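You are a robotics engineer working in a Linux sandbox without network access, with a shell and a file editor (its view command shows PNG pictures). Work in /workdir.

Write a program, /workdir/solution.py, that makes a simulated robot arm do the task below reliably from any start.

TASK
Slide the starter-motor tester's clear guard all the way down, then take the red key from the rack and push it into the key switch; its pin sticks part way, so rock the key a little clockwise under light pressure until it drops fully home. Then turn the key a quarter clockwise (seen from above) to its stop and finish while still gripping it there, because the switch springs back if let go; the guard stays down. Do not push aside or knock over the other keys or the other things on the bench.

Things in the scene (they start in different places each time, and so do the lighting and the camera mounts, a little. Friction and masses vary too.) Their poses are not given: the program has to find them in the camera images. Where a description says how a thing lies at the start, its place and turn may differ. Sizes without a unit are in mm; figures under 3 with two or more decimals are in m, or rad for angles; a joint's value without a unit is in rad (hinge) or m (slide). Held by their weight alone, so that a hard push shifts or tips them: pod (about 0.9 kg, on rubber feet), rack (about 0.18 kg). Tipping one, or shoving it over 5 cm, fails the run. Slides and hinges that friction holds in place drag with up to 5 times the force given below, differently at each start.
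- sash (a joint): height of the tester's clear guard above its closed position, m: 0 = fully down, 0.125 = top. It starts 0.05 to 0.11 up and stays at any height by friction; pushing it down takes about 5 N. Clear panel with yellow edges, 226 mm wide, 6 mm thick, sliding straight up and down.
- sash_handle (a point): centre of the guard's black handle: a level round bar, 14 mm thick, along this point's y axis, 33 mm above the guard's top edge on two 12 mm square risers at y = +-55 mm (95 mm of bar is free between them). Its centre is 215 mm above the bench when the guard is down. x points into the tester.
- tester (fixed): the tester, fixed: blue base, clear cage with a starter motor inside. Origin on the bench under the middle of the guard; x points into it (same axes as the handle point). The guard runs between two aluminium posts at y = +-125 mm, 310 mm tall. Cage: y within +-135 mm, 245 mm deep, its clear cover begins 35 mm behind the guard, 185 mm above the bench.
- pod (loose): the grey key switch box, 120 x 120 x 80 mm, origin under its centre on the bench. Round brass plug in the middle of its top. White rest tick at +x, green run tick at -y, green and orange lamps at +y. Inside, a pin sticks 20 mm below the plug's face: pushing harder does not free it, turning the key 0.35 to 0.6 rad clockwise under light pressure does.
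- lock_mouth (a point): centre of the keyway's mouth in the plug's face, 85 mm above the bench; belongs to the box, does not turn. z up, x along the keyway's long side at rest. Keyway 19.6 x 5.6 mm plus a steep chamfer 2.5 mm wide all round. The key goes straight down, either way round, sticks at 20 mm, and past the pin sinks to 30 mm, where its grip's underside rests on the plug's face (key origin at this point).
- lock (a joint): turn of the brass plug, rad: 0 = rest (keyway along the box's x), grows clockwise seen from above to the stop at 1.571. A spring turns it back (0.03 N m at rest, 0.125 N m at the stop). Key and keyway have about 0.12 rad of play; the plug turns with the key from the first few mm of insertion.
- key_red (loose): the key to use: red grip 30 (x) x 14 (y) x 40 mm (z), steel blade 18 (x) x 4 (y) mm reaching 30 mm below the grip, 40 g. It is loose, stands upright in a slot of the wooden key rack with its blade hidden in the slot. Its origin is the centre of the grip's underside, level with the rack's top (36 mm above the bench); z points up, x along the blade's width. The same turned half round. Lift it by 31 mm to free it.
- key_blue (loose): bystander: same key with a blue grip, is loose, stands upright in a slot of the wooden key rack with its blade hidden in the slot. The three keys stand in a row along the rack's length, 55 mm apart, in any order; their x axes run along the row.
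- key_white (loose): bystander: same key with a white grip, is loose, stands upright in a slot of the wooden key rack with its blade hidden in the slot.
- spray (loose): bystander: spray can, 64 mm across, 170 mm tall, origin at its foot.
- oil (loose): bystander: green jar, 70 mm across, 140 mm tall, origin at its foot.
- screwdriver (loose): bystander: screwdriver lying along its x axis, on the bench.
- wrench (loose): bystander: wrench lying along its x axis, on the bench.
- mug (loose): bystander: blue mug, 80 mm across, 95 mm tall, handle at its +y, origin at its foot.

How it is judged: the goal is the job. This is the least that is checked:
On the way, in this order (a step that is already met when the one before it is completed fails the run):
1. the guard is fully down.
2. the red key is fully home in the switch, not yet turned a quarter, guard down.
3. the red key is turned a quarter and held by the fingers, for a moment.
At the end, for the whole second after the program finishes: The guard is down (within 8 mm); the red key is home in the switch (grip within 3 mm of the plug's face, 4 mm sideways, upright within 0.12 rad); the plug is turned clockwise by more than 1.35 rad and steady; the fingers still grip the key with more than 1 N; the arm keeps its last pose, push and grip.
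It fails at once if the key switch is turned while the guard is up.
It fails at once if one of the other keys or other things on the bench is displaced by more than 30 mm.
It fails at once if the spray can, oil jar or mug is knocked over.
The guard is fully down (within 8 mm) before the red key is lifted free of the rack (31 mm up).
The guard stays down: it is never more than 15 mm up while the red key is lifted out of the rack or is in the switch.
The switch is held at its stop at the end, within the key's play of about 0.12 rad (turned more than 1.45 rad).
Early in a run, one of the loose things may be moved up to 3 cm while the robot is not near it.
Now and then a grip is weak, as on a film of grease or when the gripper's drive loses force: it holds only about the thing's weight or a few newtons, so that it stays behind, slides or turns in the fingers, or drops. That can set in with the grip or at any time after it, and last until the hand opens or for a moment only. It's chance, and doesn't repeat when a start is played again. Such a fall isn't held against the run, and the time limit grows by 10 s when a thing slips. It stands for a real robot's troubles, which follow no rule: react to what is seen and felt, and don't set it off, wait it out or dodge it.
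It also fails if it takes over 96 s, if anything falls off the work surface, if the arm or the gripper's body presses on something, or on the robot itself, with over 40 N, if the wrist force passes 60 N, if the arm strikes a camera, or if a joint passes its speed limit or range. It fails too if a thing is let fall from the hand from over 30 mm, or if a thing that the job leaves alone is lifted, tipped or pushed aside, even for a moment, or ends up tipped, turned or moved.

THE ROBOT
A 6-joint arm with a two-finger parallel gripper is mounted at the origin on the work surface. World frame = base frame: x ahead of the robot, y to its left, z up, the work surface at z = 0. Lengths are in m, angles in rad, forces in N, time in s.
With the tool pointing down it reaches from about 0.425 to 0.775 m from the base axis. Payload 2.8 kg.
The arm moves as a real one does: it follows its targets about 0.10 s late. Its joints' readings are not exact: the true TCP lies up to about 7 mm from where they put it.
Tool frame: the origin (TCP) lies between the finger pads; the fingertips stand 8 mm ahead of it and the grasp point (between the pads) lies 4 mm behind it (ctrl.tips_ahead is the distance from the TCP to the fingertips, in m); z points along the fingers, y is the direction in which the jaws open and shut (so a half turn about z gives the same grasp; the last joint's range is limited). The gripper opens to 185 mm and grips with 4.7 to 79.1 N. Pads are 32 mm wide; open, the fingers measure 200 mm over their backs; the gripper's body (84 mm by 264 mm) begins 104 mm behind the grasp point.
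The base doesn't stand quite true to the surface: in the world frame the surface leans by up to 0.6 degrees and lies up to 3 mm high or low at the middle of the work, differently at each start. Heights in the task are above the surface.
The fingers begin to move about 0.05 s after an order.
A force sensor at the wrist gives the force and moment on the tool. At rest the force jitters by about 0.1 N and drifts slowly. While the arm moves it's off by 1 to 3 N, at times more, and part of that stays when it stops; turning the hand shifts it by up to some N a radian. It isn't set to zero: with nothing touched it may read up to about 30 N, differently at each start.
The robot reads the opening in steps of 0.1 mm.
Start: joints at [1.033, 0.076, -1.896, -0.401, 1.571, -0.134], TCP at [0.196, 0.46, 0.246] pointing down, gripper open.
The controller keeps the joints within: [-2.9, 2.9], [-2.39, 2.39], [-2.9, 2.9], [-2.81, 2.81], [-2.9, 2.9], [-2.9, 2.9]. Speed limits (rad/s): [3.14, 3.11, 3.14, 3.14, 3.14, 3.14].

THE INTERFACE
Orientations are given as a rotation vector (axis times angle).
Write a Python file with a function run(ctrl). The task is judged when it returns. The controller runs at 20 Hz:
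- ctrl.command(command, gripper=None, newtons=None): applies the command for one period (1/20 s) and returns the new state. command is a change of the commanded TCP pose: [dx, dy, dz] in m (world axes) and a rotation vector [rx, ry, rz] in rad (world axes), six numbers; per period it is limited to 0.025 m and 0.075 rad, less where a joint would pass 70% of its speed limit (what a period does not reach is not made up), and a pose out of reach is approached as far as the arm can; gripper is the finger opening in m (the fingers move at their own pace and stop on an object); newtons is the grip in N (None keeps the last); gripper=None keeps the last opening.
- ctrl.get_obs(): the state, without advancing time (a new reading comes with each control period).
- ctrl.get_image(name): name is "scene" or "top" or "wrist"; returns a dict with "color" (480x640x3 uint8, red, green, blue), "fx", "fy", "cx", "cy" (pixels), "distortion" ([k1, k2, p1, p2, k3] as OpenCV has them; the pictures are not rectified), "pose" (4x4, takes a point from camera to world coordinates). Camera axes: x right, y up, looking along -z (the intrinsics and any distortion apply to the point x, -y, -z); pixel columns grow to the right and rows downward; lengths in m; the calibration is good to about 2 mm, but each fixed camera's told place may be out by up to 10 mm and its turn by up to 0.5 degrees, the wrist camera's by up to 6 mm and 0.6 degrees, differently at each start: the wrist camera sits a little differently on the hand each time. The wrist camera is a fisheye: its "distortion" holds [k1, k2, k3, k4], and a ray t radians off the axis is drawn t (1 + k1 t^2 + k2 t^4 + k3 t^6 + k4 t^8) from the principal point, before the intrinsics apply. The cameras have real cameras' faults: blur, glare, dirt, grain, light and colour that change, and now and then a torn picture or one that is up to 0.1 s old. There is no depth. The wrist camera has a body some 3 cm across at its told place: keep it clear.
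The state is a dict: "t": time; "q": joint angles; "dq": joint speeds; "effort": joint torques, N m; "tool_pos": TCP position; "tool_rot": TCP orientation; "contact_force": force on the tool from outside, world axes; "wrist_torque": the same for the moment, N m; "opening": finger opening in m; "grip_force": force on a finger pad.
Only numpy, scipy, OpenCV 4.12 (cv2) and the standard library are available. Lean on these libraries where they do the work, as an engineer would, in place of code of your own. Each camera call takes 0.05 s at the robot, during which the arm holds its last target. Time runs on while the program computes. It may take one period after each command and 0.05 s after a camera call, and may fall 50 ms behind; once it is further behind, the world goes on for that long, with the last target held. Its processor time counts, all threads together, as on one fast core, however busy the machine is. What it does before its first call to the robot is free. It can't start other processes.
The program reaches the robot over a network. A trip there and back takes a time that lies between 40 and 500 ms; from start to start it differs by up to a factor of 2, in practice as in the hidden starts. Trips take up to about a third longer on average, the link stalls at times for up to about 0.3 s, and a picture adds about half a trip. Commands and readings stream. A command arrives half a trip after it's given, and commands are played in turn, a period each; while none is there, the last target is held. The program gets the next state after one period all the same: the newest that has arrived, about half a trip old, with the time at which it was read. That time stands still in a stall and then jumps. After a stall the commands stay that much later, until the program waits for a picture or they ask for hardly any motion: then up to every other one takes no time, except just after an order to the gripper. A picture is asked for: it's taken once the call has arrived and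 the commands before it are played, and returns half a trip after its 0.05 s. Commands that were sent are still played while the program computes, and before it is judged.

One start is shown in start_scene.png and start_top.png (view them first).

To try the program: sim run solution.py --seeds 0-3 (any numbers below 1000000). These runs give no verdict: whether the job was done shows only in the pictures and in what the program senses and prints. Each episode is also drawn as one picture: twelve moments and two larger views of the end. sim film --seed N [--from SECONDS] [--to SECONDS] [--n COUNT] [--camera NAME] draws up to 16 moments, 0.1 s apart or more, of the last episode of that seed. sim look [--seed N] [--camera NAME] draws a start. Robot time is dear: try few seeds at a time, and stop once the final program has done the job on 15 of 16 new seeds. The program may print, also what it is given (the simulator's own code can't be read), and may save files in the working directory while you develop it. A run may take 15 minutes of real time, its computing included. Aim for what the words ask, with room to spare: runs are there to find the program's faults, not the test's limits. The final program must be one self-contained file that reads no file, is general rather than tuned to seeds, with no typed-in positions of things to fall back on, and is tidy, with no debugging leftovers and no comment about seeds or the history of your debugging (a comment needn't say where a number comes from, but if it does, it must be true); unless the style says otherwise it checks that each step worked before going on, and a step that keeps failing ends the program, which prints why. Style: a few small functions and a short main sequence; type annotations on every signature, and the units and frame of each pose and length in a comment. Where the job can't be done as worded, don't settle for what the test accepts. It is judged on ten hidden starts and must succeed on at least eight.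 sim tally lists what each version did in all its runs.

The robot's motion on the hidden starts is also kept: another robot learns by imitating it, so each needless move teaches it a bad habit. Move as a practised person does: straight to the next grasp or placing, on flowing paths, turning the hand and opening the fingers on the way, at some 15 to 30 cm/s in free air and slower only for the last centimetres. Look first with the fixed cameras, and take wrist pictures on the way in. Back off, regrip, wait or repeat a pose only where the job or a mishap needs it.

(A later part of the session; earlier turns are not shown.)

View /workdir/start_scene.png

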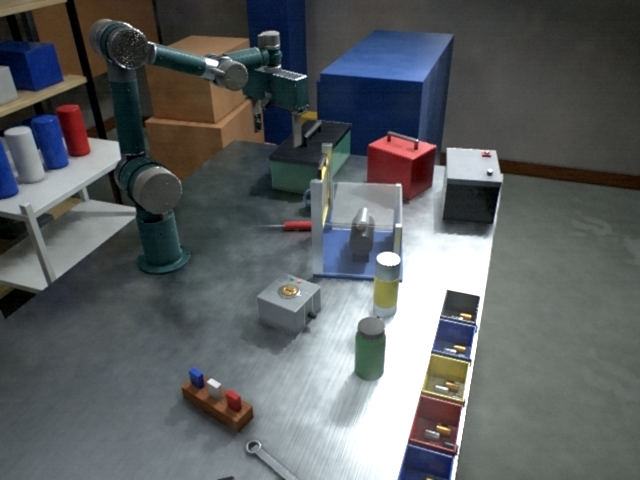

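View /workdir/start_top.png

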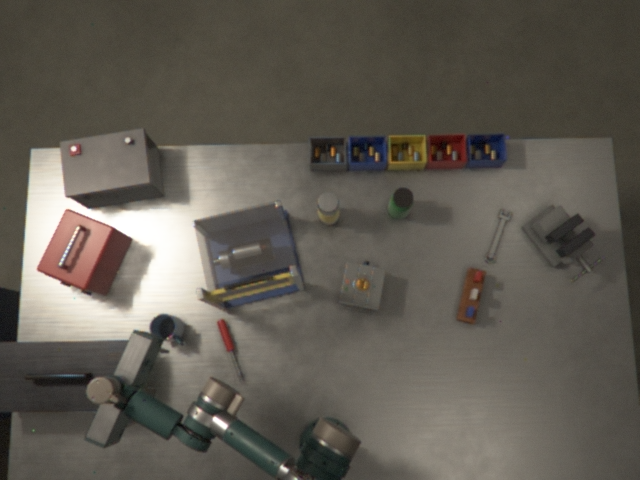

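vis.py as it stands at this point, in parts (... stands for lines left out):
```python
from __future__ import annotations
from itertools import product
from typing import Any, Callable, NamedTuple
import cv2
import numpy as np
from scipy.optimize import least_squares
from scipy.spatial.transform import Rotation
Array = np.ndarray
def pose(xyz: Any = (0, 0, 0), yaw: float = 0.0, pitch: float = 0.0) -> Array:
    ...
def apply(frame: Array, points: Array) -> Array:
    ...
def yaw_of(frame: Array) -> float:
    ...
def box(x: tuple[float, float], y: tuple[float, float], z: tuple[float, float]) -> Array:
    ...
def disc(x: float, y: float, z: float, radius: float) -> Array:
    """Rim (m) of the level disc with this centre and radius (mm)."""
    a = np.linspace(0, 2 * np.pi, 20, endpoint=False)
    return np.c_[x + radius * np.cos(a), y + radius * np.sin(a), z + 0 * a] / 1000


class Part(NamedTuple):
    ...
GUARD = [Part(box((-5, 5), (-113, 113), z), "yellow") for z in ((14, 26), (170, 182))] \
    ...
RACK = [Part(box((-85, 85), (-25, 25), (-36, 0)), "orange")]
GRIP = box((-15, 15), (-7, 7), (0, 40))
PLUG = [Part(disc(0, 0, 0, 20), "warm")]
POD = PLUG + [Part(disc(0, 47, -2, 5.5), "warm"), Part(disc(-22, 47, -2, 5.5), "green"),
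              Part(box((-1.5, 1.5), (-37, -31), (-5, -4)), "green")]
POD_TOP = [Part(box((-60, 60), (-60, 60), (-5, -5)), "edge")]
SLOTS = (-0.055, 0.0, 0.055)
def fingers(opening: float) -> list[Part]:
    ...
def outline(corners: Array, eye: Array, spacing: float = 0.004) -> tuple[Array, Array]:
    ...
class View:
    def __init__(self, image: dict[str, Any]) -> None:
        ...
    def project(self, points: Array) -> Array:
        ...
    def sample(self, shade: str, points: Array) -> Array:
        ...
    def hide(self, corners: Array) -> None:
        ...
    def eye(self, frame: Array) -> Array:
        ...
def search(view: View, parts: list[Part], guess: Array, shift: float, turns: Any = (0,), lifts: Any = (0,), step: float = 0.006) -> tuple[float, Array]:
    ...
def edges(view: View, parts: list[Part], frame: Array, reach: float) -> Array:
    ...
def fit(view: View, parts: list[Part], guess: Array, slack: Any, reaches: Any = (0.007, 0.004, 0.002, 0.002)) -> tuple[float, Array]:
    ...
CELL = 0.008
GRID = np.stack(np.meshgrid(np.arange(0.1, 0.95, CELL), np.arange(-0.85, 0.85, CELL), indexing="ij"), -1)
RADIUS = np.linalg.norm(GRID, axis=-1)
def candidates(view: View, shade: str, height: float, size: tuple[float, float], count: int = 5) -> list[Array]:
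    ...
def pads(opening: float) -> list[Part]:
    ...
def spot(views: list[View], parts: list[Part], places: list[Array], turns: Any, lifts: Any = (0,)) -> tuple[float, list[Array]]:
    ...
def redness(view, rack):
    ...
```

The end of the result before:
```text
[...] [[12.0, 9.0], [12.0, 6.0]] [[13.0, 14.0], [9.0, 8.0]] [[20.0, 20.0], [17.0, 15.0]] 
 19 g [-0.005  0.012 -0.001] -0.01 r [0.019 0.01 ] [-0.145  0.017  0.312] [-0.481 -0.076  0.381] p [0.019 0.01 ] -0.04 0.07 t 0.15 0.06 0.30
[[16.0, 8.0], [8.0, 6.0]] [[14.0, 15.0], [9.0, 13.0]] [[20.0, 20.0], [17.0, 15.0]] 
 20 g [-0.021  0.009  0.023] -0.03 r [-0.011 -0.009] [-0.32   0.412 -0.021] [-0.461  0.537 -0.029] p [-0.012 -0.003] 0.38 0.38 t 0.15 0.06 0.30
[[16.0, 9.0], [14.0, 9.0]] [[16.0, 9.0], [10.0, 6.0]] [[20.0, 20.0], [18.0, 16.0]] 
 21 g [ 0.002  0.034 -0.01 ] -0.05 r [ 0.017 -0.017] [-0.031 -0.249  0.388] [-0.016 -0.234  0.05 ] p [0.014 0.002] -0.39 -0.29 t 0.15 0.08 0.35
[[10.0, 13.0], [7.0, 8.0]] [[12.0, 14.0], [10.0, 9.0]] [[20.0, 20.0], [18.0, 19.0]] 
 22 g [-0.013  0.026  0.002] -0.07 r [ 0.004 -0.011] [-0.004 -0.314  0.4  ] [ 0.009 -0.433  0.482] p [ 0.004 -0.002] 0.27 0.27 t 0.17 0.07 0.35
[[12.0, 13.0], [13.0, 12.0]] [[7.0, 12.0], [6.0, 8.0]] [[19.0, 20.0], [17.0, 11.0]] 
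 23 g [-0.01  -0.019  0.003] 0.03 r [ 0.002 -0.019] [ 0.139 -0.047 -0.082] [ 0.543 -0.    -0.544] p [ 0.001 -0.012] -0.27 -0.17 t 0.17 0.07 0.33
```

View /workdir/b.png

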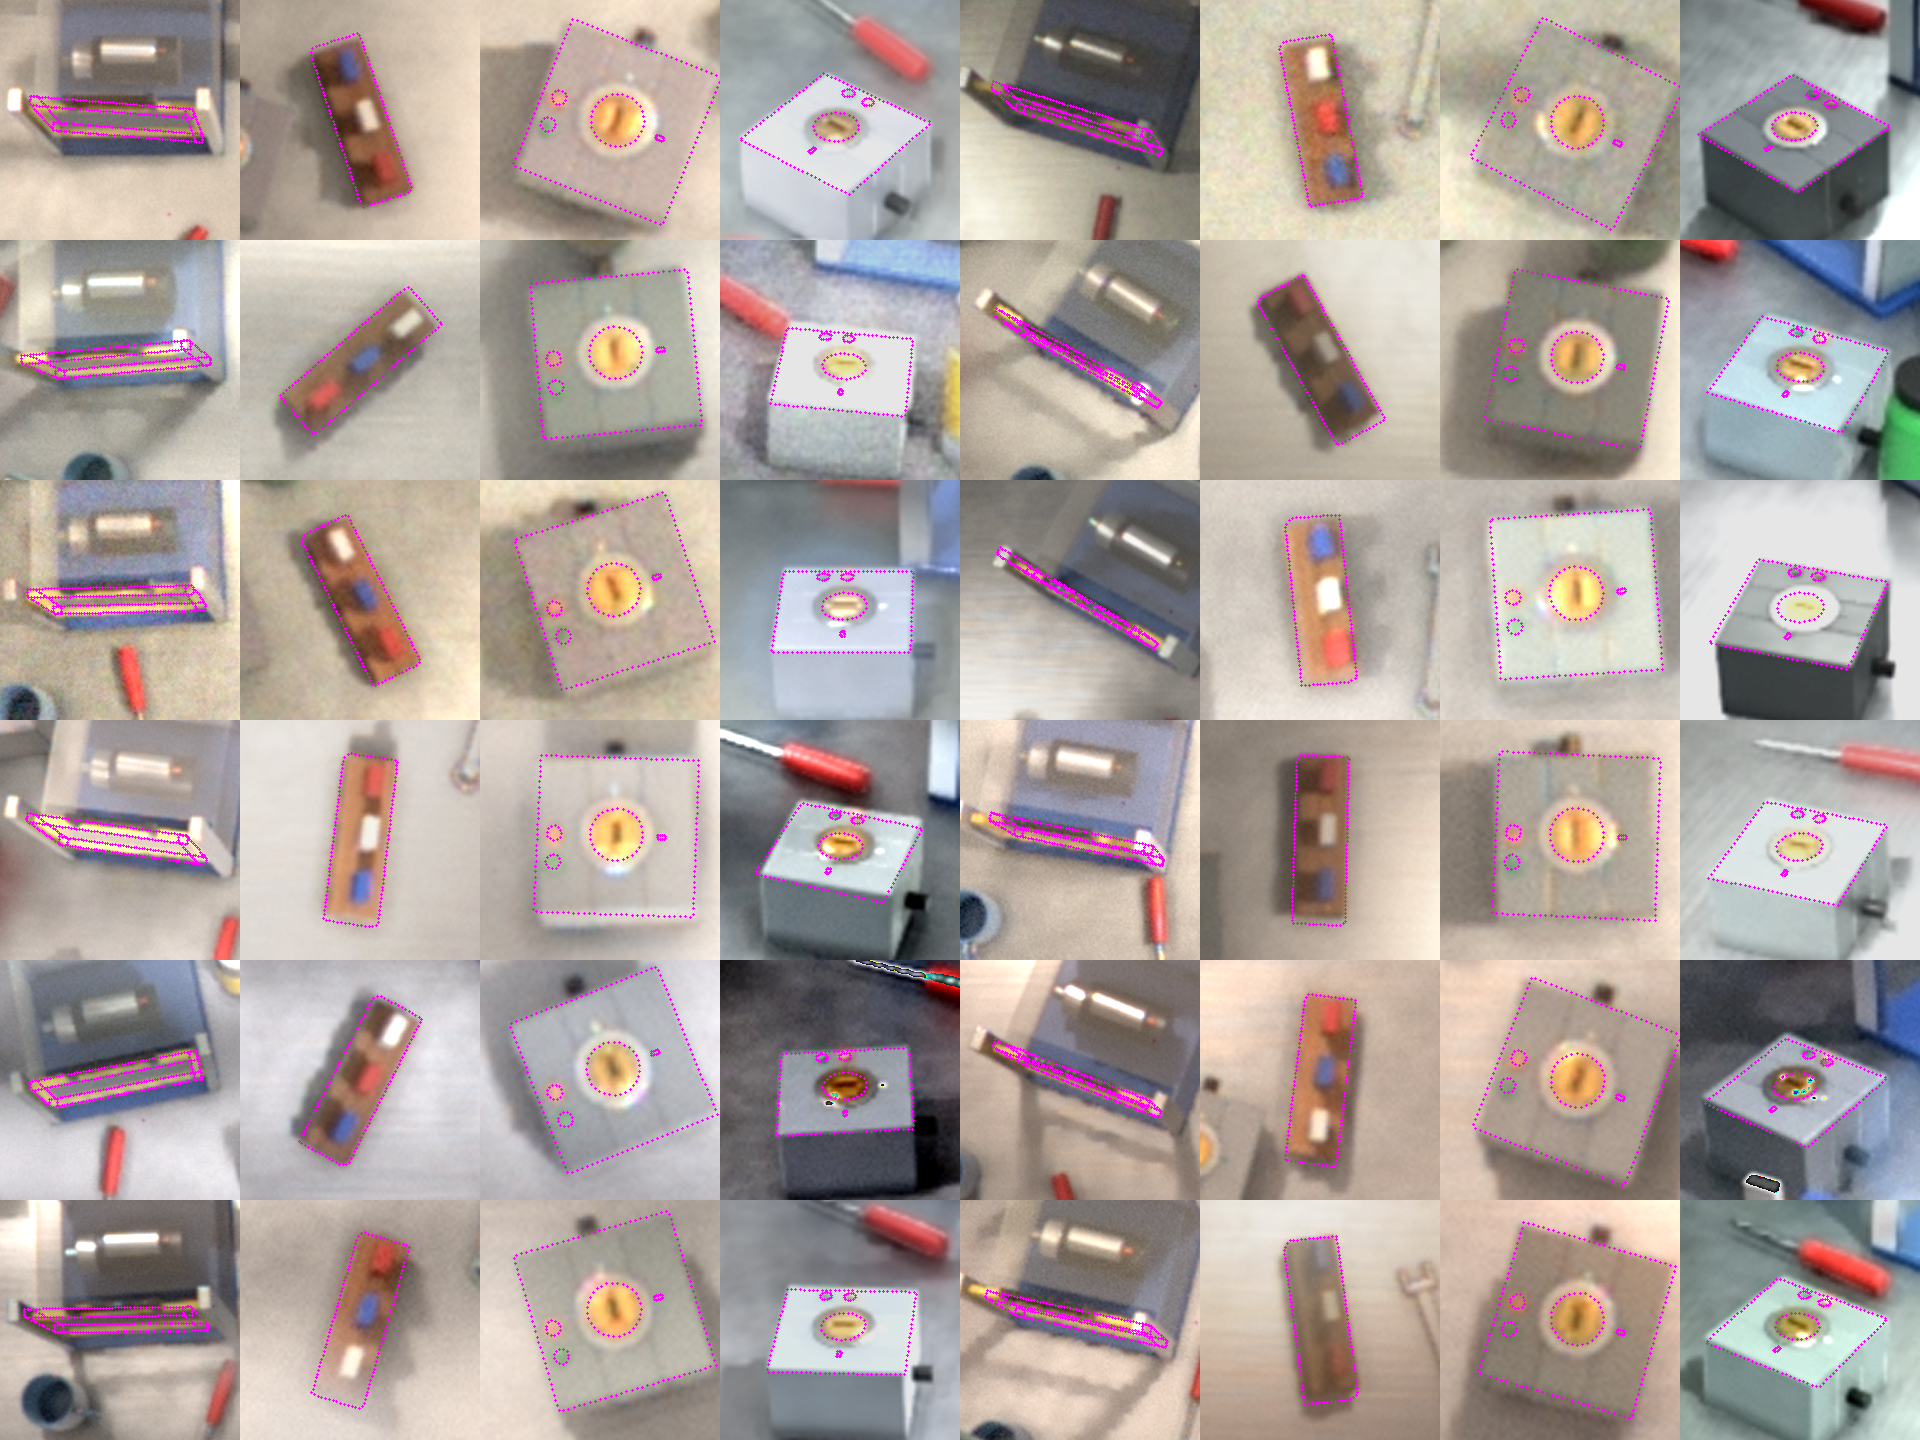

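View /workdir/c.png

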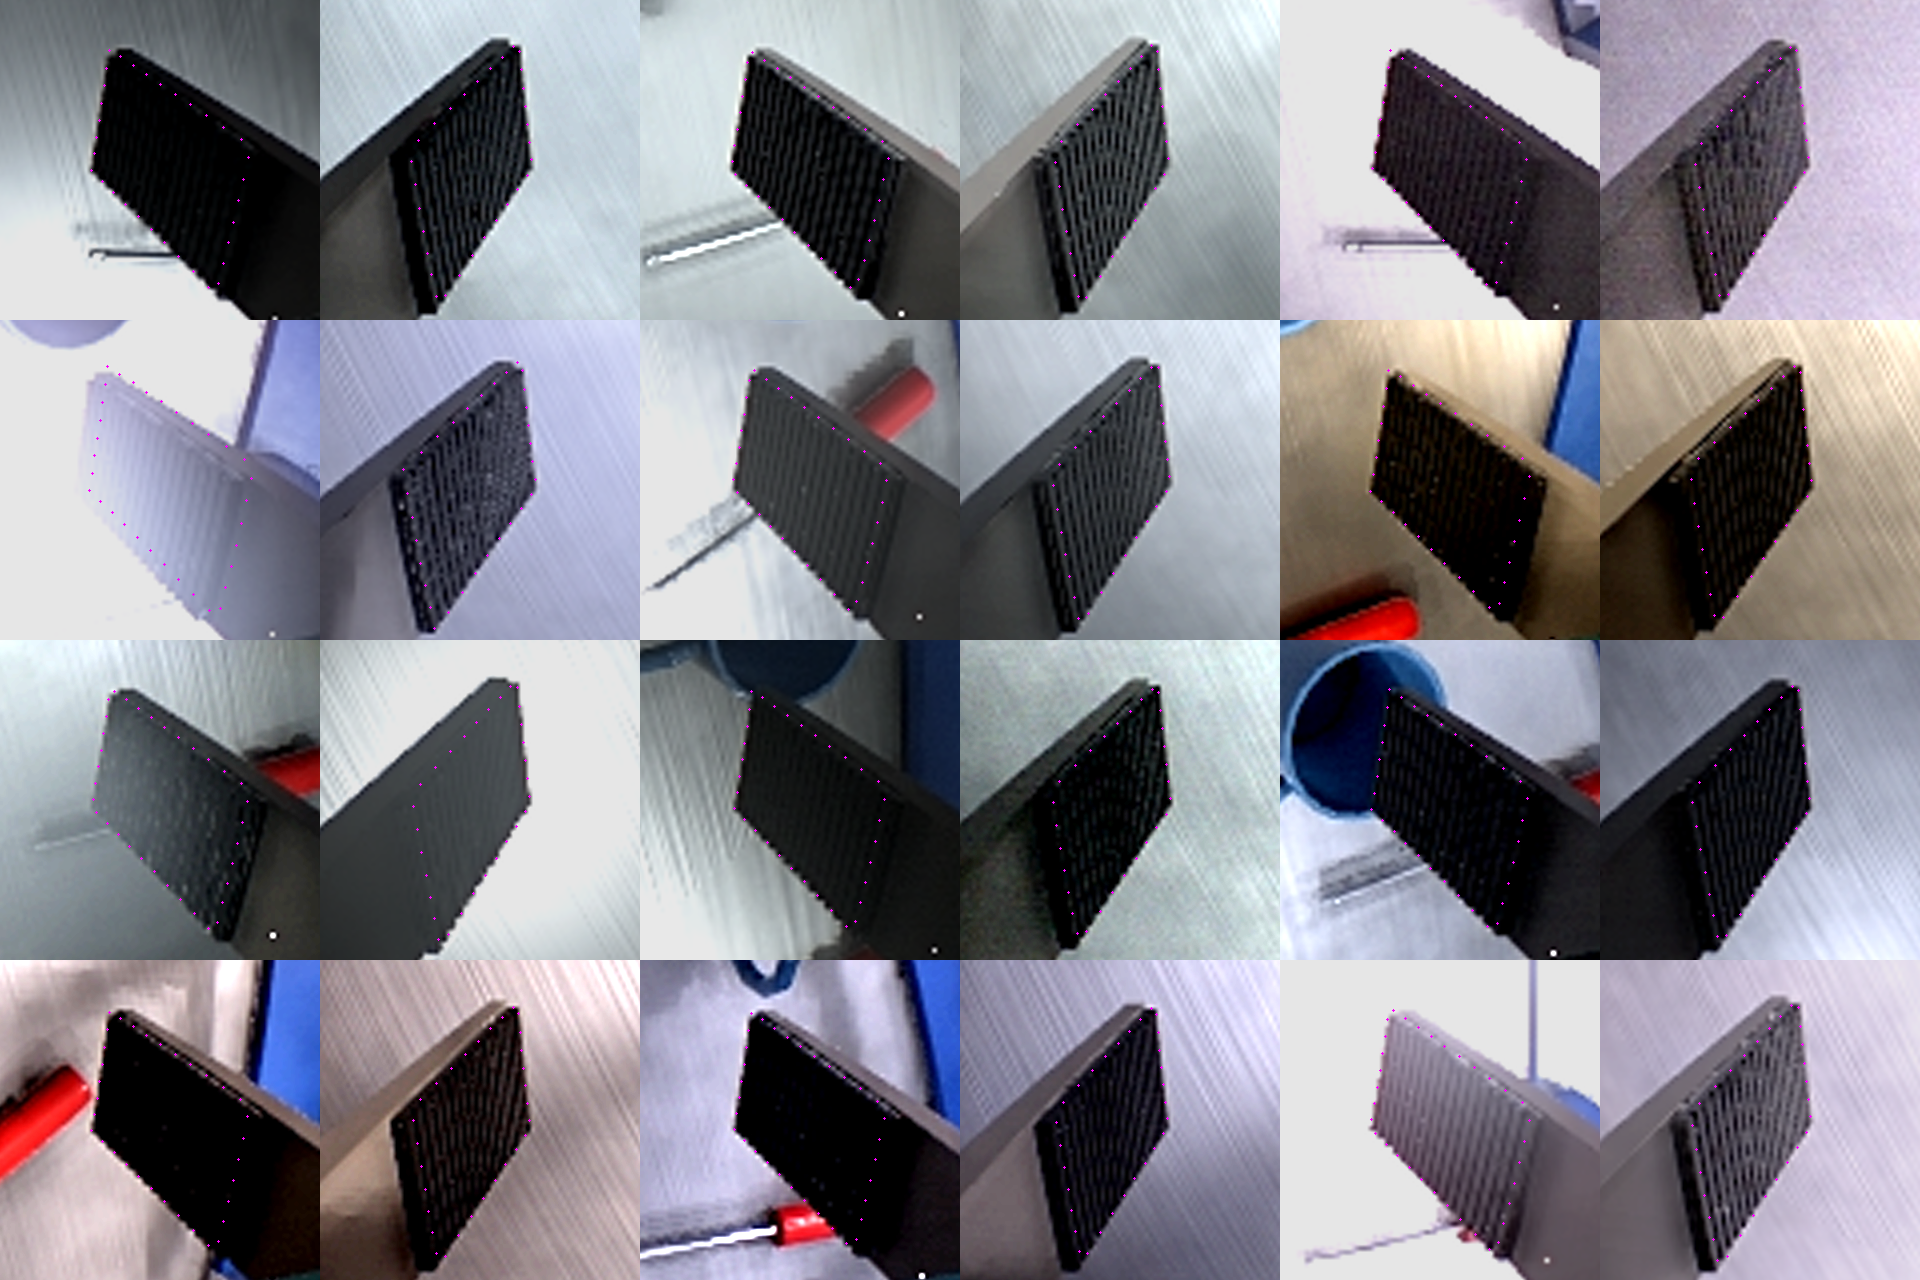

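```bash
cd /workdir; cat > solution.py <<'E'
"""Close the tester's guard, put the red key into the key switch, and hold it turned.

Poses are 4x4 matrices in metres, in the world frame unless a comment says otherwise.
Angles are in radians and forces in newtons. Things are found by fitting the outlines
of their coloured parts: roughly in the fixed cameras, then exactly in the wrist camera.
"""
from __future__ import annotations

from itertools import product
from typing import Any, Callable, NamedTuple, Sequence

import cv2
import numpy as np
from scipy.interpolate import BSpline
from scipy.spatial.transform import Rotation

Array = np.ndarray
Span = tuple[float, float]


class StepFailed(Exception):
    """A step's check did not pass."""


def require(ok: bool, why: str) -> None:
    if not ok:
        raise StepFailed(why)


# ---------------------------------------------------------------- geometry

def pose(xyz: Sequence[float] = (0, 0, 0), yaw: float = 0.0, pitch: float = 0.0) -> Array:
    """Pose at xyz (m), turned by yaw about z and then by pitch about its own y."""
    return rigid(xyz, Rotation.from_euler("ZY", [yaw, pitch]).as_rotvec())


def rigid(xyz: Sequence[float], rotvec: Sequence[float]) -> Array:
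    """Pose at xyz (m) with this rotation vector."""
    out = np.eye(4)
    out[:3, :3], out[:3, 3] = Rotation.from_rotvec(rotvec).as_matrix(), xyz
    return out


def raised(frame: Array, height: float) -> Array:
    """The pose moved straight up by height (m)."""
    return pose((0, 0, height)) @ frame


def apply(frame: Array, points: Array) -> Array:
    """Points (m) taken from the frame into its parent."""
    return points @ frame[:3, :3].T + frame[:3, 3]


def yaw_of(frame: Array) -> float:
    return float(np.arctan2(frame[1, 0], frame[0, 0]))


def turn_between(start: Array, end: Array) -> Array:
    """Rotation vector (world axes) that takes one pose's orientation to the other's."""
    return Rotation.from_matrix(end[:3, :3] @ start[:3, :3].T).as_rotvec()


def outward(frame: Array) -> Array:
    """The pose or its half turn about z, whichever has x pointing away from the robot."""
    return frame if frame[:2, 0] @ frame[:2, 3] > 0 else frame @ pose(yaw=np.pi)


def box(x: Span, y: Span, z: Span) -> Array:
    """Corners (m) of the box with these spans (mm)."""
    return np.array(list(product(x, y, z))) / 1000


def disc(x: float, y: float, z: float, radius: float) -> Array:
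    """Rim (m) of the level disc with this centre and radius (mm)."""
    angle = np.linspace(0, 2 * np.pi, 20, endpoint=False)
    return np.c_[x + radius * np.cos(angle), y + radius * np.sin(angle), z + 0 * angle] / 1000


# ---------------------------------------------------------------- what things look like

class Part(NamedTuple):
    corners: Array  # of a convex body; m, in its thing's frame
    shade: str  # the shade of View in which it stands out
    crisp: Callable[[Array], Array] | None = None  # picks the outline points to trust


# Guard frame: the tester's frame, raised with the guard.
GUARD = ([Part(box((-5, 5), (-113, 113), z), "yellow") for z in ((14, 26), (170, 182))]
         + [Part(box((-5, 5), y, (14, 182)), "yellow") for y in ((-113, -103), (103, 113))])
POSTS = [box((-15, 15), (y - 10, y + 10), (310, 310)) for y in (-125, 125)]  # tops, tester frame
HANDLE_TOP = 0.222  # m above the bench, guard down
# Rack frame: centre of its top, x along the row.
RACK = [Part(box((-85, 85), (-25, 25), (-36, 0)), "orange")]
RACK_TOP = 0.036  # m above the bench
SLOTS = [pose((x, 0, 0)) for x in (-0.055, 0, 0.055)]  # rack frame
# Key frame: centre of the grip's underside, x along the blade's width.
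GRIP = box((-15, 15), (-7, 7), (0, 40))
BLADE, PIN_DEPTH = 0.030, 0.020  # m
# Lock frame: the keyway's mouth, x along the keyway at rest.
PLUG = [Part(disc(0, 0, 0, 20), "warm")]
MARKS = [Part(disc(0, 47, -2, 5.5), "warm"), Part(disc(-22, 47, -2, 5.5), "green"),
         Part(box((-1.5, 1.5), (-37, -31), (-5, -4)), "green")]
LID = [Part(box((-60, 60), (-60, 60), (-5, -5)), "edge")]
LOCK_TOP = 0.085  # m above the bench
# Tool frame.
BODY = box((-42, 42), (-132, 132), (-240, -108))
BODY_IN_VIEW = box((-21, 21), (-135, 135), (-165, -126))  # covers what the body hides from the wrist camera
DOWN = rigid((0, 0, 0), (np.pi, 0, 0))  # the tool pointing down, camera towards +x


def pads(opening: float) -> list[Part]:
    """The black pads' faces (tool frame) at this opening (m); their tip and far edges are crisp."""
    return [Part(box((-15.5, 15.5), (y, y), (-58, 4.5)), "dark", lambda p: (p[:, 0] < 0.013) & (p[:, 2] > -0.05))
            for y in (opening * 500, -opening * 500)]


def fingers(opening: float) -> list[Array]:
    """Corners of both tapered fingers (m, tool frame) at this opening (m)."""
    y = opening * 500
    one = np.vstack([box((-16, 16), (y, y + 7.5), (8, 8)), box((-16, 16), (y, y + 13), (-115, -115))])
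    return [one, one * [1, -1, 1]]


# ---------------------------------------------------------------- vision

def outline(corners: Array, eye: Array, spacing: float) -> tuple[Array, Array]:
    """Points on a convex body's silhouette seen from eye, and its outward normals (m, any one frame)."""
    rays = corners - eye
    axis = rays.mean(0) / np.linalg.norm(rays.mean(0))
    flat = rays / (rays @ axis)[:, None] @ np.linalg.svd(axis[None])[2][1:].T
    start = corners[cv2.convexHull((1000 * flat).astype(np.float32), returnPoints=False)[:, 0]]
    along = np.roll(start, -1, 0) - start
    normals = np.cross(along, start - eye)
    normals /= np.linalg.norm(normals, axis=1, keepdims=True)
    normals *= np.sign(np.sum(normals * (start - corners.mean(0)), 1, keepdims=True))
    ends = np.r_[0, np.cumsum(np.linalg.norm(np.cross(along, axis), axis=1))]
    count = max(12, int(ends[-1] / spacing))
    edge, share = np.divmod(np.interp((np.arange(count) + 0.5) / count, ends / ends[-1], np.arange(len(ends))), 1)
    edge = edge.astype(int)
    return start[edge] + share[:, None] * along[edge], normals[edge]


class View:
    """One picture as maps of shades that depend little on the light, read at world points."""

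    def __init__(self, image: dict[str, Any]) -> None:
        self.image, self.pose = image, image["pose"]  # pose of the camera
        rgb = cv2.GaussianBlur(image["color"].astype(np.float32), (0, 0), 0.6)
        some = rgb[::8, ::8].reshape(-1, 3) + 1
        some = some[some.mean(1) >= np.percentile(some.mean(1), 40)]
        tint = np.median(some / some.mean(1, keepdims=True), 0)
        r, g, b = (channel / gain for channel, gain in zip(cv2.split(rgb), tint))
        level = np.maximum(np.maximum(r, g), b) + 25
        dark = cv2.blur(level, (25, 25)) - level
        dark /= 6 * cv2.blur(abs(dark), (25, 25)) + 30
        self.shades = {"yellow": (np.minimum(r, g) - b - np.maximum(r - g, 0) / 2) / level,
                       "warm": (r - b) / level, "orange": (r - g) / level, "red": (r - g - abs(g - b)) / level,
                       "green": (g - np.maximum(r, b)) / level, "blue": (b - np.maximum(r, g)) / level,
                       "dark": dark, "edge": dark}
        self.hidden = np.zeros_like(level)  # NaN where the hand is in the way

    def project(self, points: Array) -> Array:
        """Pixels of world points (m)."""
        axes = (self.pose[:3, :3] * [1, -1, -1]).astype(np.float32)
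        x, y, z = axes.T @ (points.reshape(-1, 3) - self.pose[:3, 3]).astype(np.float32).T
        k = np.asarray(self.image["distortion"], np.float32)
        if len(k) == 4:
            r = np.sqrt(x * x + y * y) + 1e-9
            t = np.arctan2(r, z)
            gain = t / r * (1 + t * t * np.polyval(k[::-1], t * t))
            u, v = gain * x, gain * y
        else:
            x, y = x / z, y / z
            rr = x * x + y * y
            gain = 1 + rr * (k[0] + rr * (k[1] + rr * k[4]))
            u = gain * x + 2 * k[2] * x * y + k[3] * (rr + 2 * x * x)
            v = gain * y + 2 * k[3] * x * y + k[2] * (rr + 2 * y * y)
        pixels = np.stack([self.image["fx"] * u + self.image["cx"], self.image["fy"] * v + self.image["cy"]], -1)
        return pixels.reshape(*points.shape[:-1], 2).astype(np.float32)

    def sample(self, shade: str, points: Array) -> Array:
        """The shade at a table of world points (m); NaN where they cannot be seen."""
        pixels = self.project(points)
        return (cv2.remap(self.shades[shade], pixels, None, cv2.INTER_LINEAR)
                + cv2.remap(self.hidden, pixels, None, cv2.INTER_NEAREST, borderValue=np.nan))

    def hide(self, corners: Array) -> None:
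        """Ignore whatever lies behind the convex body with these world corners (m)."""
        rim, normals = outline(corners, self.pose[:3, 3], 0.003)
        cv2.fillPoly(self.hidden, [np.round(self.project(rim + 0.0005 * normals)).astype(np.int32)], np.nan)

    def rim(self, part: Part, frame: Array, spacing: float) -> tuple[Array, Array]:
        """The part's trusted outline points and normals (m, thing's frame) with the thing at frame."""
        points, normals = outline(part.corners, apply(np.linalg.inv(frame), self.pose[:3, 3]), spacing)
        keep = part.crisp(points) if part.crisp else slice(None)
        return points[keep], normals[keep]


def search(view: View, parts: list[Part], guess: Array, shift: float, turns: Sequence[float] = (0,),
           lifts: Sequence[float] = (0,), step: float = 0.006) -> tuple[float, Array]:
    """Best contrast (up to 1) and its pose, on a grid within shift (m) of guess, with these turns and lifts (m)."""
    steps = np.arange(-round(shift / step), round(shift / step) + 1) * step
    shifts = np.array(list(product(steps, steps, lifts)), np.float32)
    turned = guess[:3, :3] @ Rotation.from_rotvec(np.outer(turns, (0, 0, 1))).as_matrix()
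    score = np.zeros(len(turns) * len(shifts))
    for part in parts:
        points, normals = view.rim(part, guess, 4 * step)
        sides = []
        for offset in (-min(step, 0.004), 1.2 * step):
            ring = ((points + offset * normals) @ turned.transpose(0, 2, 1) + guess[:3, 3]).astype(np.float32)
            sides.append(view.sample(part.shade, (ring[:, None] + shifts[:, None]).reshape(len(score), -1, 3)))
        score += np.nan_to_num(np.tanh(5 * (sides[0] - sides[1]))).mean(1) / len(parts)
    turn, place = divmod(int(score.argmax()), len(shifts))
    return float(score.max()), pose(shifts[place]) @ guess @ pose(yaw=turns[turn])


def edges(view: View, part: Part, frame: Array, reach: float) -> Array:
    """Rows of [effect of a shift, effect of a turn, offset (m), weight] for edges within reach (m) of the outline."""
    points, normals = view.rim(part, frame, 0.002 if np.ptp(part.corners, axis=0).max() < 0.1 else 0.005)
    half = round(reach / 0.00025)
    offsets = np.arange(-half - 4, half + 5) * 0.00025
    profile = view.sample(part.shade, apply(frame, points[:, None] + offsets[:, None] * normals[:, None]))
    drop, offsets = profile[:, :-8] - profile[:, 8:], offsets[4:-4]
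    seen = np.isfinite(drop[:, half - 2:half + 3]).all(1)
    drop = np.nan_to_num(abs(drop) if part.shade == "edge" else drop) * np.exp(-0.3 * (offsets / reach) ** 2)
    peak, at = drop.max(1, keepdims=True), offsets[drop.argmax(1), None]
    crest = np.maximum(drop - 0.6 * peak, 0) * (abs(offsets - at) < 0.002)
    found = crest @ offsets / (crest.sum(1) + 1e-9)
    return np.c_[normals, np.cross(points, normals), found, np.clip(peak[:, 0] / 0.06, 0, 1)][seen]


def fit(view: View, parts: list[Part], guess: Array, slack: Sequence[float],
        reaches: Sequence[float] = (0.007, 0.004, 0.002, 0.002)) -> tuple[float, Array]:
    """Share of the visible outline that matches, and the pose that fits the edges best.

    slack is how far the guess may be out along (m) and about its own x, y and z.
    """
    frame, moved = guess, np.zeros(6)
    for reach in reaches:
        rows = np.vstack([edges(view, part, frame, reach) for part in parts])
        if len(rows) < 10:
            return 0.0, guess
        effect, found, weight, change = rows[:, :6] * slack, rows[:, 6], rows[:, 7], np.zeros(6)
        for _ in range(6):
            trust = weight / (1 + (3 * (effect @ change - found) / reach) ** 2) / 0.0015
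            change = np.linalg.lstsq(np.vstack([effect * trust[:, None], np.eye(6)]), np.r_[found * trust, -moved])[0]
        moved += change
        frame = frame @ rigid(*np.split(change * slack, 2))
    return float(np.mean(weight * (abs(effect @ change - found) < reach / 2))), frame


CELL = 0.008  # m
BENCH = np.stack(np.meshgrid(np.arange(0.1, 0.95, CELL), np.arange(-0.85, 0.85, CELL), indexing="ij"), -1)  # world x, y
IN_REACH = abs(np.linalg.norm(BENCH, axis=-1) - 0.59) < 0.22


def patches(view: View, shade: str, height: float, size: Span, count: int) -> list[Array]:
    """Poses of the level patches of this shade and size (m) that stand out most, at height (m), within reach."""
    plan = np.nan_to_num(np.clip(view.sample(shade, np.dstack([BENCH, np.full(IN_REACH.shape, height)])), 0, 0.2))
    half = int(size[0] / 2 / CELL) + 4
    u, v = np.mgrid[-half:half + 1, -half:half + 1] * CELL
    yaws, scores = np.arange(16) * np.pi / 16, []
    for c, s in zip(np.cos(yaws), np.sin(yaws)):
        gap = np.maximum(abs(c * u + s * v) - size[0] / 2, abs(c * v - s * u) - size[1] / 2) / CELL
        inner = np.clip(0.5 - gap, 0, 1)
        outer = np.clip(3.5 - gap, 0, 1) - inner
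        scores.append(cv2.filter2D(plan, -1, inner / inner.sum() - outer / outer.sum()))
    best, best_yaw, found = np.max(scores, 0) * IN_REACH, yaws[np.argmax(scores, 0)], []
    for _ in range(count):
        cell = np.unravel_index(best.argmax(), best.shape)
        found.append(outward(pose((*BENCH[cell], height), best_yaw[cell])))
        best[np.linalg.norm(BENCH - BENCH[cell], axis=-1) < 0.06] = 0
    return found


def slot_shades(view: View, rack: Array, shade: str) -> Array:
    """How strongly the key in each slot shows the shade."""
    cores = np.array([apply(rack @ slot, box((-8, 8), (-3, 3), (22, 38))) for slot in SLOTS])
    return np.nan_to_num(view.sample(shade, cores)).mean(1)


def spot_guard(view: View, guess: Array) -> tuple[float, Array]:
    """Score and rough pose of the guard near guess."""
    return search(view, GUARD, guess, 0.04, (-0.12, 0, 0.12), (-0.02, 0, 0.02), 0.01)


def spot_rack(view: View, guess: Array) -> tuple[float, Array]:
    """Score and rough pose of the rack near guess."""
    score, rack = search(view, RACK, guess, 0.04, (-0.2, -0.1, 0, 0.1, 0.2), step=0.008)
    rack = fit(view, RACK, rack, (0.02, 0.02, 0, 0, 0, 0.2), (0.012, 0.006))[1]
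    return score + sum(np.ptp(slot_shades(view, rack, shade)) for shade in ("red", "blue")) / 2, rack


def spot_lock(view: View, guess: Array) -> tuple[float, Array]:
    """Score and rough pose of the lock near guess."""
    score, lock = search(view, PLUG, guess, 0.048)
    lock = fit(view, PLUG, lock, (0.02, 0.02, 0, 0, 0, 0), (0.008, 0.005))[1]
    marks, lock = search(view, MARKS, lock, 0, np.arange(90) * np.pi / 45)
    return score / 2 + marks, lock


def likeliest(spot: Callable[[View, Array], tuple[float, Array]], views: list[View], guesses: list[Array],
              name: str) -> list[Array]:
    """The thing's pose in each view, for the guess that the views together support best."""
    scores, poses = zip(*max(([spot(view, guess) for view in views] for guess in guesses),
                             key=lambda found: sum(score for score, _ in found)))
    require(sum(scores) > 0.5, f"the {name} is not to be seen")
    return list(poses)


# ---------------------------------------------------------------- the arm

PERIOD = 0.05  # s
SPEED, ACCELERATION, TURN_RATE = 0.28, 0.6, 1.2  # m/s, m/s^2, rad/s in free air
SENSOR_BACK = 0.26  # m from the TCP back to the force sensor


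class Arm:
    """The robot, with its commanded TCP pose (target) and what is known of its sensors' errors."""

    def __init__(self, ctrl: Any) -> None:
        self.ctrl, self.obs = ctrl, ctrl.get_obs()
        self.target = self.tool
        self.fresh = True  # False while the link stalls
        self.opening, self.newtons = None, None  # orders to the gripper: m, N
        self.mount = np.eye(4)  # true wrist camera pose in the told camera's frame
        self.mount_match = 0.0
        self.trim = np.zeros(3)  # m, world: makes up for the joints' friction
        self.tare()

    @property
    def tool(self) -> Array:
        """The TCP pose as read."""
        return rigid(self.obs["tool_pos"], self.obs["tool_rot"])

    @property
    def force(self) -> Array:
        """Force on the tool since the last tare, world axes."""
        return self.obs["contact_force"] - self.zero[0]

    def twist_about(self, point: Array) -> float:
        """Anticlockwise moment (N m) on the tool since the last tare, about the vertical through a world point (m)."""
        sensor = apply(self.tool, np.array([0, 0, -SENSOR_BACK]))
        return float((self.obs["wrist_torque"] - self.zero[1] + np.cross(sensor - point, self.force))[2])

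    def tare(self) -> None:
        self.zero = self.obs["contact_force"].copy(), self.obs["wrist_torque"].copy()

    def step(self, goal: Array) -> None:
        """Command one period's motion towards the TCP pose."""
        move, turn = goal[:3, 3] - self.target[:3, 3], turn_between(self.target, goal)
        share = 1 / max(1, np.linalg.norm(move) / 0.02, np.linalg.norm(turn) / 0.07)
        before = self.obs["t"]
        self.obs = self.ctrl.command(share * np.r_[move, turn], gripper=self.opening, newtons=self.newtons)
        self.fresh = self.obs["t"] > before
        self.target = self.toward(self.target, share * move, share * turn)

    @staticmethod
    def toward(start: Array, move: Array, turn: Array) -> Array:
        """The pose after a move (m) and a turn on the spot, both in world axes."""
        out = rigid(start[:3, 3] + move, turn)
        out[:3, :3] = out[:3, :3] @ start[:3, :3]
        return out

    def track(self, goal: Array) -> None:
        """Step to a TCP pose that hardly moves sideways, trimming away the sideways error that is read."""
        error = goal[:2, 3] - self.obs["tool_pos"][:2]
        if self.fresh and np.linalg.norm(error) < 0.004:
            self.trim[:2] = np.clip(self.trim[:2] + 0.08 * error, -0.004, 0.004)
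        self.step(pose(self.trim) @ goal)

    def glide(self, goal: Array, via: Sequence[Array] = (), speed: float = SPEED, end_speed: float = 0.0,
              turning: Span = (0, 1), stop: Callable[[], bool] = lambda: False) -> bool:
        """Move to the TCP pose on a curve guided by world points (m), turning over that share of the way.

        Returns False if stop() cut the move short.
        """
        start, turn = self.target, turn_between(self.target, goal)
        guide = np.array([start[:3, 3], *via, goal[:3, 3]])
        degree = min(2, len(guide) - 1)
        knots = np.r_[np.zeros(degree), np.linspace(0, 1, len(guide) - degree + 1), np.ones(degree)]
        curve = BSpline(knots, guide, degree)(np.linspace(0, 1, 200))
        arc = np.r_[0, np.cumsum(np.linalg.norm(np.diff(curve, axis=0), axis=1) + 1e-8)]
        length, done, pace = arc[-1], 0.0, 0.0
        speed = min(speed, TURN_RATE * length * (turning[1] - turning[0]) / (1.5 * np.linalg.norm(turn) + 1e-9))
        self.trim[:] = 0
        while done < length:
            braking = np.sqrt(end_speed ** 2 + 1.4 * ACCELERATION * (length - done))
            pace = min(speed, pace + min(ACCELERATION, speed / 0.25) * PERIOD, braking)
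            done = min(length, done + pace * PERIOD)
            u = np.clip((done / length - turning[0]) / (turning[1] - turning[0]), 0, 1)
            place = np.array([np.interp(done, arc, axis) for axis in curve.T])
            self.step(self.toward(start, place - start[:3, 3], u * u * (3 - 2 * u) * turn))
            if stop():
                return False
        return True

    def wait(self, seconds: float, until: Callable[[], bool] = lambda: False) -> bool:
        """Hold the pose for this long or until the condition is met; returns whether it was."""
        for _ in range(round(seconds / PERIOD)):
            self.step(self.target)
            if until():
                return True
        return False

    def look(self, settle: float = 0.2) -> View:
        """A wrist picture with the hand masked out, taken after settling for this long (s)."""
        self.wait(settle)
        view = View(self.ctrl.get_image("wrist"))
        self.obs = self.ctrl.get_obs()
        if self.mount_match < 0.85 and self.obs["opening"] > 0.034:
            self.calibrate(view)
        view.pose = view.pose @ self.mount
        for corners in (BODY_IN_VIEW, *fingers(self.obs["opening"])):
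            view.hide(apply(self.tool, corners))
        return view

    def calibrate(self, view: View) -> None:
        """Find how the wrist camera really sits on the hand, from where it sees the open pads."""
        parts = pads(self.obs["opening"])
        rough = search(view, parts, self.tool, 0.0075, lifts=np.arange(-3, 4) * 0.0025, step=0.0025)[1]
        wide = self.obs["opening"] > 0.1
        guess = rough if wide else view.pose @ np.linalg.inv(self.mount) @ np.linalg.inv(view.pose) @ self.tool
        match, seen = fit(view, parts, guess, (0.004, 0.004, 0.004, 0, 0, 0.006), (0.005, 0.003, 0.002))
        if match > self.mount_match:
            self.mount, self.mount_match = np.linalg.inv(view.pose) @ self.tool @ np.linalg.inv(seen) @ view.pose, match


# ---------------------------------------------------------------- the job

class Grasp(NamedTuple):
    tool: Array  # TCP pose in the key's frame
    width: float  # m of key between the pads


def grasp_with(across: bool, lean: float) -> Grasp:
    """The key held by its flat faces, or across its width, with the hand leaning towards its camera."""
    height = 0.021 + 0.010 * abs(np.sin(lean))  # m, TCP above the grip's underside
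    return Grasp(pose((0, 0, height), across * np.pi / 2, lean) @ DOWN, 0.030 if across else 0.014)


def post_clearance(grasp: Grasp, tester: Array, lock: Array) -> float:
    """Least distance (m) between the gripper's body and the guard's posts while the key is turned."""
    tops = apply(tester, np.vstack(POSTS))
    posts = np.vstack([tops - (0, 0, drop) for drop in np.arange(0, 0.16, 0.01)])
    local = np.vstack([apply(np.linalg.inv(lock @ pose(yaw=-turn) @ grasp.tool), posts)
                       for turn in np.linspace(0, 1.75, 15)])
    gap = np.maximum(BODY.min(0) - local, local - BODY.max(0))
    return float((np.linalg.norm(np.maximum(gap, 0), axis=1) + np.minimum(gap.max(1), 0)).min())


def choose_grasp(tester: Array, lock: Array) -> Grasp:
    """The plainest grasp with which the hand can turn the key without touching the tester."""
    options = [grasp_with(across, -lean if across else lean)
               for lean in (0, 0.2, 0.35, 0.5, 0.65, 0.8) for across in (False, True)]
    return max(options, key=lambda grasp: min(post_clearance(grasp, tester, lock), 0.007))


def survey(arm: Arm) -> tuple[Array, Array, Array]:
    """Rough poses of the guard, of the red key and of the lock, seen before the arm moves."""
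    top, scene = (View(arm.ctrl.get_image(name)) for name in ("top", "scene"))
    wrist = arm.look(0)
    bars = patches(top, "yellow", 0.2, (0.226, 0.03), 4)
    guesses = [outward(pose((*bar[:2, 3], 0.08), yaw_of(bar) + np.pi / 2)) for bar in bars]
    guards = likeliest(spot_guard, [top, wrist], guesses, "guard")
    racks = likeliest(spot_rack, [top, scene], patches(top, "orange", RACK_TOP, (0.17, 0.05), 4), "key rack")
    locks = likeliest(spot_lock, [top, scene], patches(top, "warm", LOCK_TOP, (0.034, 0.034), 6), "key switch")
    slot = np.argmax(slot_shades(top, racks[0], "red") + slot_shades(scene, racks[1], "red"))
    return pose((guards[0][:3, 3] + guards[1][:3, 3]) / 2, yaw_of(guards[0])), racks[0], int(slot), locks[0]


def push_guard(arm: Arm, guard: Array) -> None:
    """Push the handle down with the fingertips until the guard's stop is felt."""
    goal = pose((*guard[:2, 3], HANDLE_TOP + arm.ctrl.tips_ahead), yaw_of(guard)) @ DOWN
    drags = []

    def jammed() -> bool:
        drags.append(arm.force[2])
        return np.linalg.norm(arm.force) > 42

    arm.tare()
    above = max(guard[2, 3] + 0.012, 0.04)
    arm.glide(raised(goal, 0.009), [raised(goal, above + 0.02)[:3, 3], raised(goal, above)[:3, 3]], 0.1, 0.008, (0, 0.2), jammed)
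    drag = np.median(drags[-4:])
    while arm.force[2] < drag + 3.5 and np.linalg.norm(arm.force) < 42:
        require(arm.obs["tool_pos"][2] > goal[2, 3] - 0.018, "the fingers missed the guard's handle")
        relief = 1.5e-5 * arm.force[:2]
        arm.step(pose(arm.fresh * np.r_[relief, -(0.009 if drag < 14 else 0.006) * PERIOD]) @ arm.target)
    height = arm.obs["tool_pos"][2] - goal[2, 3]
    print("guard stop %.4f drag %.1f" % (height, drag))
    arm.step(raised(arm.target, 0.005))
    require(height < 0.016, "the guard stopped short")


def close_guard(arm: Arm, guard: Array) -> tuple[Array, View]:
    """Shut the guard; returns the tester's pose and the picture taken above the handle."""
    hover = pose((*guard[:2, 3], 0.36), yaw_of(guard)) @ DOWN
    arm.opening = 0.04
    arm.glide(hover, [np.r_[(arm.target[:2, 3] + hover[:2, 3]) / 2, 0.37]])
    view = arm.look()
    guard = search(view, GUARD, guard, 0.042, (-0.1, 0, 0.1), np.arange(-4, 5) * 0.012, 0.007)[1]
    match, guard = fit(view, GUARD, guard, (0.01, 0.01, 0.01, 0, 0, 0.1))
    print("guard", match, guard[:3, 3], yaw_of(guard))
    require(match > 0.3, "the guard is not under the hand")
    push_guard(arm, guard)
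    return pose((*guard[:2, 3], 0), yaw_of(guard)), view


def find_key(view: View, rack: Array) -> tuple[Array, Array]:
    """Exact poses of the rack and of the red key in it."""
    rack = spot_rack(view, rack)[1]
    match, rack = fit(view, RACK, rack, (0.005, 0.005, 0.005, 0, 0, 0.05))
    red = slot_shades(view, rack, "red")
    require(match > 0.4 and np.ptp(red) > 0.1, "the red key is not in the rack")
    m2, key = fit(view, [Part(GRIP, "red")], rack @ SLOTS[red.argmax()], (0.001, 0.001, 0, 0, 0, 0.01), (0.003, 0.002))
    print("rack", match, rack[:3, 3], yaw_of(rack), red, m2, (np.linalg.inv(rack) @ key)[:3, 3])
    return rack, key


def find_lock(view: View, guess: Array) -> Array:
    """Exact pose of the lock."""
    match, lock = fit(view, PLUG + MARKS + LID, spot_lock(view, guess)[1], (0.005, 0.005, 0.004, 0, 0, 0.05))
    print("lock", match, lock[:3, 3], yaw_of(lock))
    require(match > 0.4, "the key switch is not where it was")
    return lock


def take_key(arm: Arm, key: Array, grasp: Grasp) -> Grasp:
    """Come down around the standing key and close on it; returns the grasp as it came out."""
    goal = key @ grasp.tool
    arm.glide(raised(goal, 0.008), [raised(goal, 0.035)[:3, 3]], 0.12, 0.03, (0, 0.6))
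    for height in (6.5, 5, 3.7, 2.6, 1.6, 0.8, 0.3, 0, 0, 0):
        arm.track(raised(goal, height / 1000))
    arm.opening, arm.newtons = 0.0, 40.0
    arm.wait(1.2, lambda: arm.obs["grip_force"] > 25)
    print("take", arm.obs["opening"], arm.obs["grip_force"], (np.linalg.inv(goal) @ arm.tool)[:3, 3])
    require(abs(arm.obs["opening"] - grasp.width) < 0.003 and arm.obs["grip_force"] > 25, "the grip on the key is poor")
    off = (np.linalg.inv(goal) @ arm.tool)[:3, 3] * (1, 0, 1)
    return Grasp(grasp.tool @ pose(off), grasp.width)


def key_in_hand(arm: Arm, view: View, grasp: Grasp, slack) -> Grasp:
    part = Part(apply(np.linalg.inv(grasp.tool), GRIP), "red")
    match, seen = fit(view, [part], arm.tool, slack)
    change = np.linalg.inv(seen) @ arm.tool
    print("held", match, -change[:3, 3], Rotation.from_matrix(change[:3, :3]).as_rotvec())
    return Grasp(grasp.tool @ change, grasp.width)


def run(ctrl: Any) -> None:
    np.set_printoptions(precision=4, suppress=True)
    arm = Arm(ctrl)
    guard, rack, slot, lock = survey(arm)
    print("survey", arm.mount_match, guard[:3, 3], yaw_of(guard), rack[:3, 3], slot, lock[:3, 3], yaw_of(lock))
    tester, view = close_guard(arm, guard)
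    try:
        lock = find_lock(view, lock)
    except StepFailed:
        pass
    grasp = choose_grasp(tester, outward(lock))
    print("grasp", grasp.width, grasp.tool[:3, 2], post_clearance(grasp, tester, lock))
    arm.opening = grasp.width + (0.026 if grasp.width < 0.02 else 0.016)
    hover = raised(rack @ SLOTS[slot] @ grasp.tool, 0.065)
    here = arm.target[:3, 3]
    arm.glide(hover, [np.r_[here[:2], 0.355], np.r_[(here[:2] + hover[:2, 3]) / 2, 0.355], raised(hover, 0.08)[:3, 3]], turning=(0.15, 0.95))
    rack, key = find_key(arm.look(), rack)
    grasp = take_key(arm, key, grasp)
    lock[2, 3] = rack[2, 3] - RACK_TOP + LOCK_TOP
    hover = outward(lock) @ pose((-0.012, -0.042, BLADE + 0.022)) @ grasp.tool
    here = arm.target[:3, 3]
    arm.glide(hover, [here + (0, 0, 0.04), here + (0, 0, 0.05), np.r_[here[:2], hover[2, 3] + 0.01]], 0.22, turning=(0.3, 1))
    view = arm.look()
    key_in_hand(arm, view, grasp, (0.002, 0.002, 0, 0, 0, 0))
    key_in_hand(arm, view, grasp, (0.002, 0.0, 0.004, 0, 0.0, 0))
    grasp = key_in_hand(arm, view, grasp, (0.002, 0, 0, 0, 0, 0))
    view.hide(apply(arm.tool @ np.linalg.inv(grasp.tool), GRIP))
    lock = outward(find_lock(view, lock))
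    arm.tare()

    def at(depth, turn=0.0):
        return lock @ pose((0, 0, BLADE - depth), -turn) @ grasp.tool

    def show(tag, depth, turn):
        rel = np.linalg.inv(lock) @ arm.tool @ np.linalg.inv(grasp.tool)
        print(tag, "%.2f cmd %.1f %.2f" % (arm.obs["t"], depth * 1000, turn), ((rel[:3, 3] - (0, 0, BLADE)) * 1000).round(1), "%.3f" % -yaw_of(rel), arm.force.round(1), "%.3f %.4f %.0f" % (arm.twist_about(lock[:3, 3]), arm.obs["opening"], arm.obs["grip_force"]))

    arm.glide(at(-0.012), [at(-0.022)[:3, 3]], 0.12, 0.02)
    depth, turn = -0.012, 0.0
    while arm.force[2] < 2.5 and depth < 0.03:
        depth += arm.fresh * PERIOD * (0.015 if depth < 0.017 else 0.005)
        arm.track(at(depth)); show("in", depth, turn)
    for _ in range(70):
        turn = min(0.8, turn + 0.03)
        depth += arm.fresh * PERIOD * (0.007 if arm.force[2] < 2 else 0.0003 * (6 - arm.force[2]))
        arm.track(at(depth, turn)); show("rock", depth, turn)
    key_in_hand(arm, arm.look(0), grasp, (0, 0, 0.005, 0, 0, 0))
    while turn < 1.76:
        turn += 0.05 if turn < 1.5 else 0.007
        depth += arm.fresh * PERIOD * 0.0003 * (6 - arm.force[2])
        arm.track(at(depth, turn)); show("turn", depth, turn)
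    for _ in range(12):
        arm.track(at(depth, turn)); show("end", depth, turn)
    arm.look(0)
E
cat > tail.txt <<'E'


_run = run
def run(ctrl):
    import pickle, time, os
    class P:
        tips_ahead = ctrl.tips_ahead
        log, pics = [], []
        def get_obs(s): return ctrl.get_obs()
        def get_image(s, n):
            v = ctrl.get_image(n); s.pics.append((n, v, ctrl.get_obs(), len(s.log))); return v
        def command(s, c, gripper=None, newtons=None):
            o = ctrl.command(c, gripper=gripper, newtons=newtons); s.log.append((np.array(c), gripper, o)); return o
    p = P(); name = '/workdir/data/r_%d.pkl' % time.time_ns(); print(name)
    try: _run(p)
    finally: pickle.dump((p.log, p.pics), open(name, 'wb'))
E
cat > dev.sh <<'E'
cd /workdir; cat ${2:-solution.py} tail.txt > dev.py; sim run dev.py --seeds $1 > run.log
awk '/^seed [0-9]+:/{gsub(":","",$2);s=$2} /data\/r_/{print "mv",$1,"data/run"s".pkl"}' run.log | sh 2>/dev/null
grep -v 'data/r_' run.log
E
sh dev.sh 0
```

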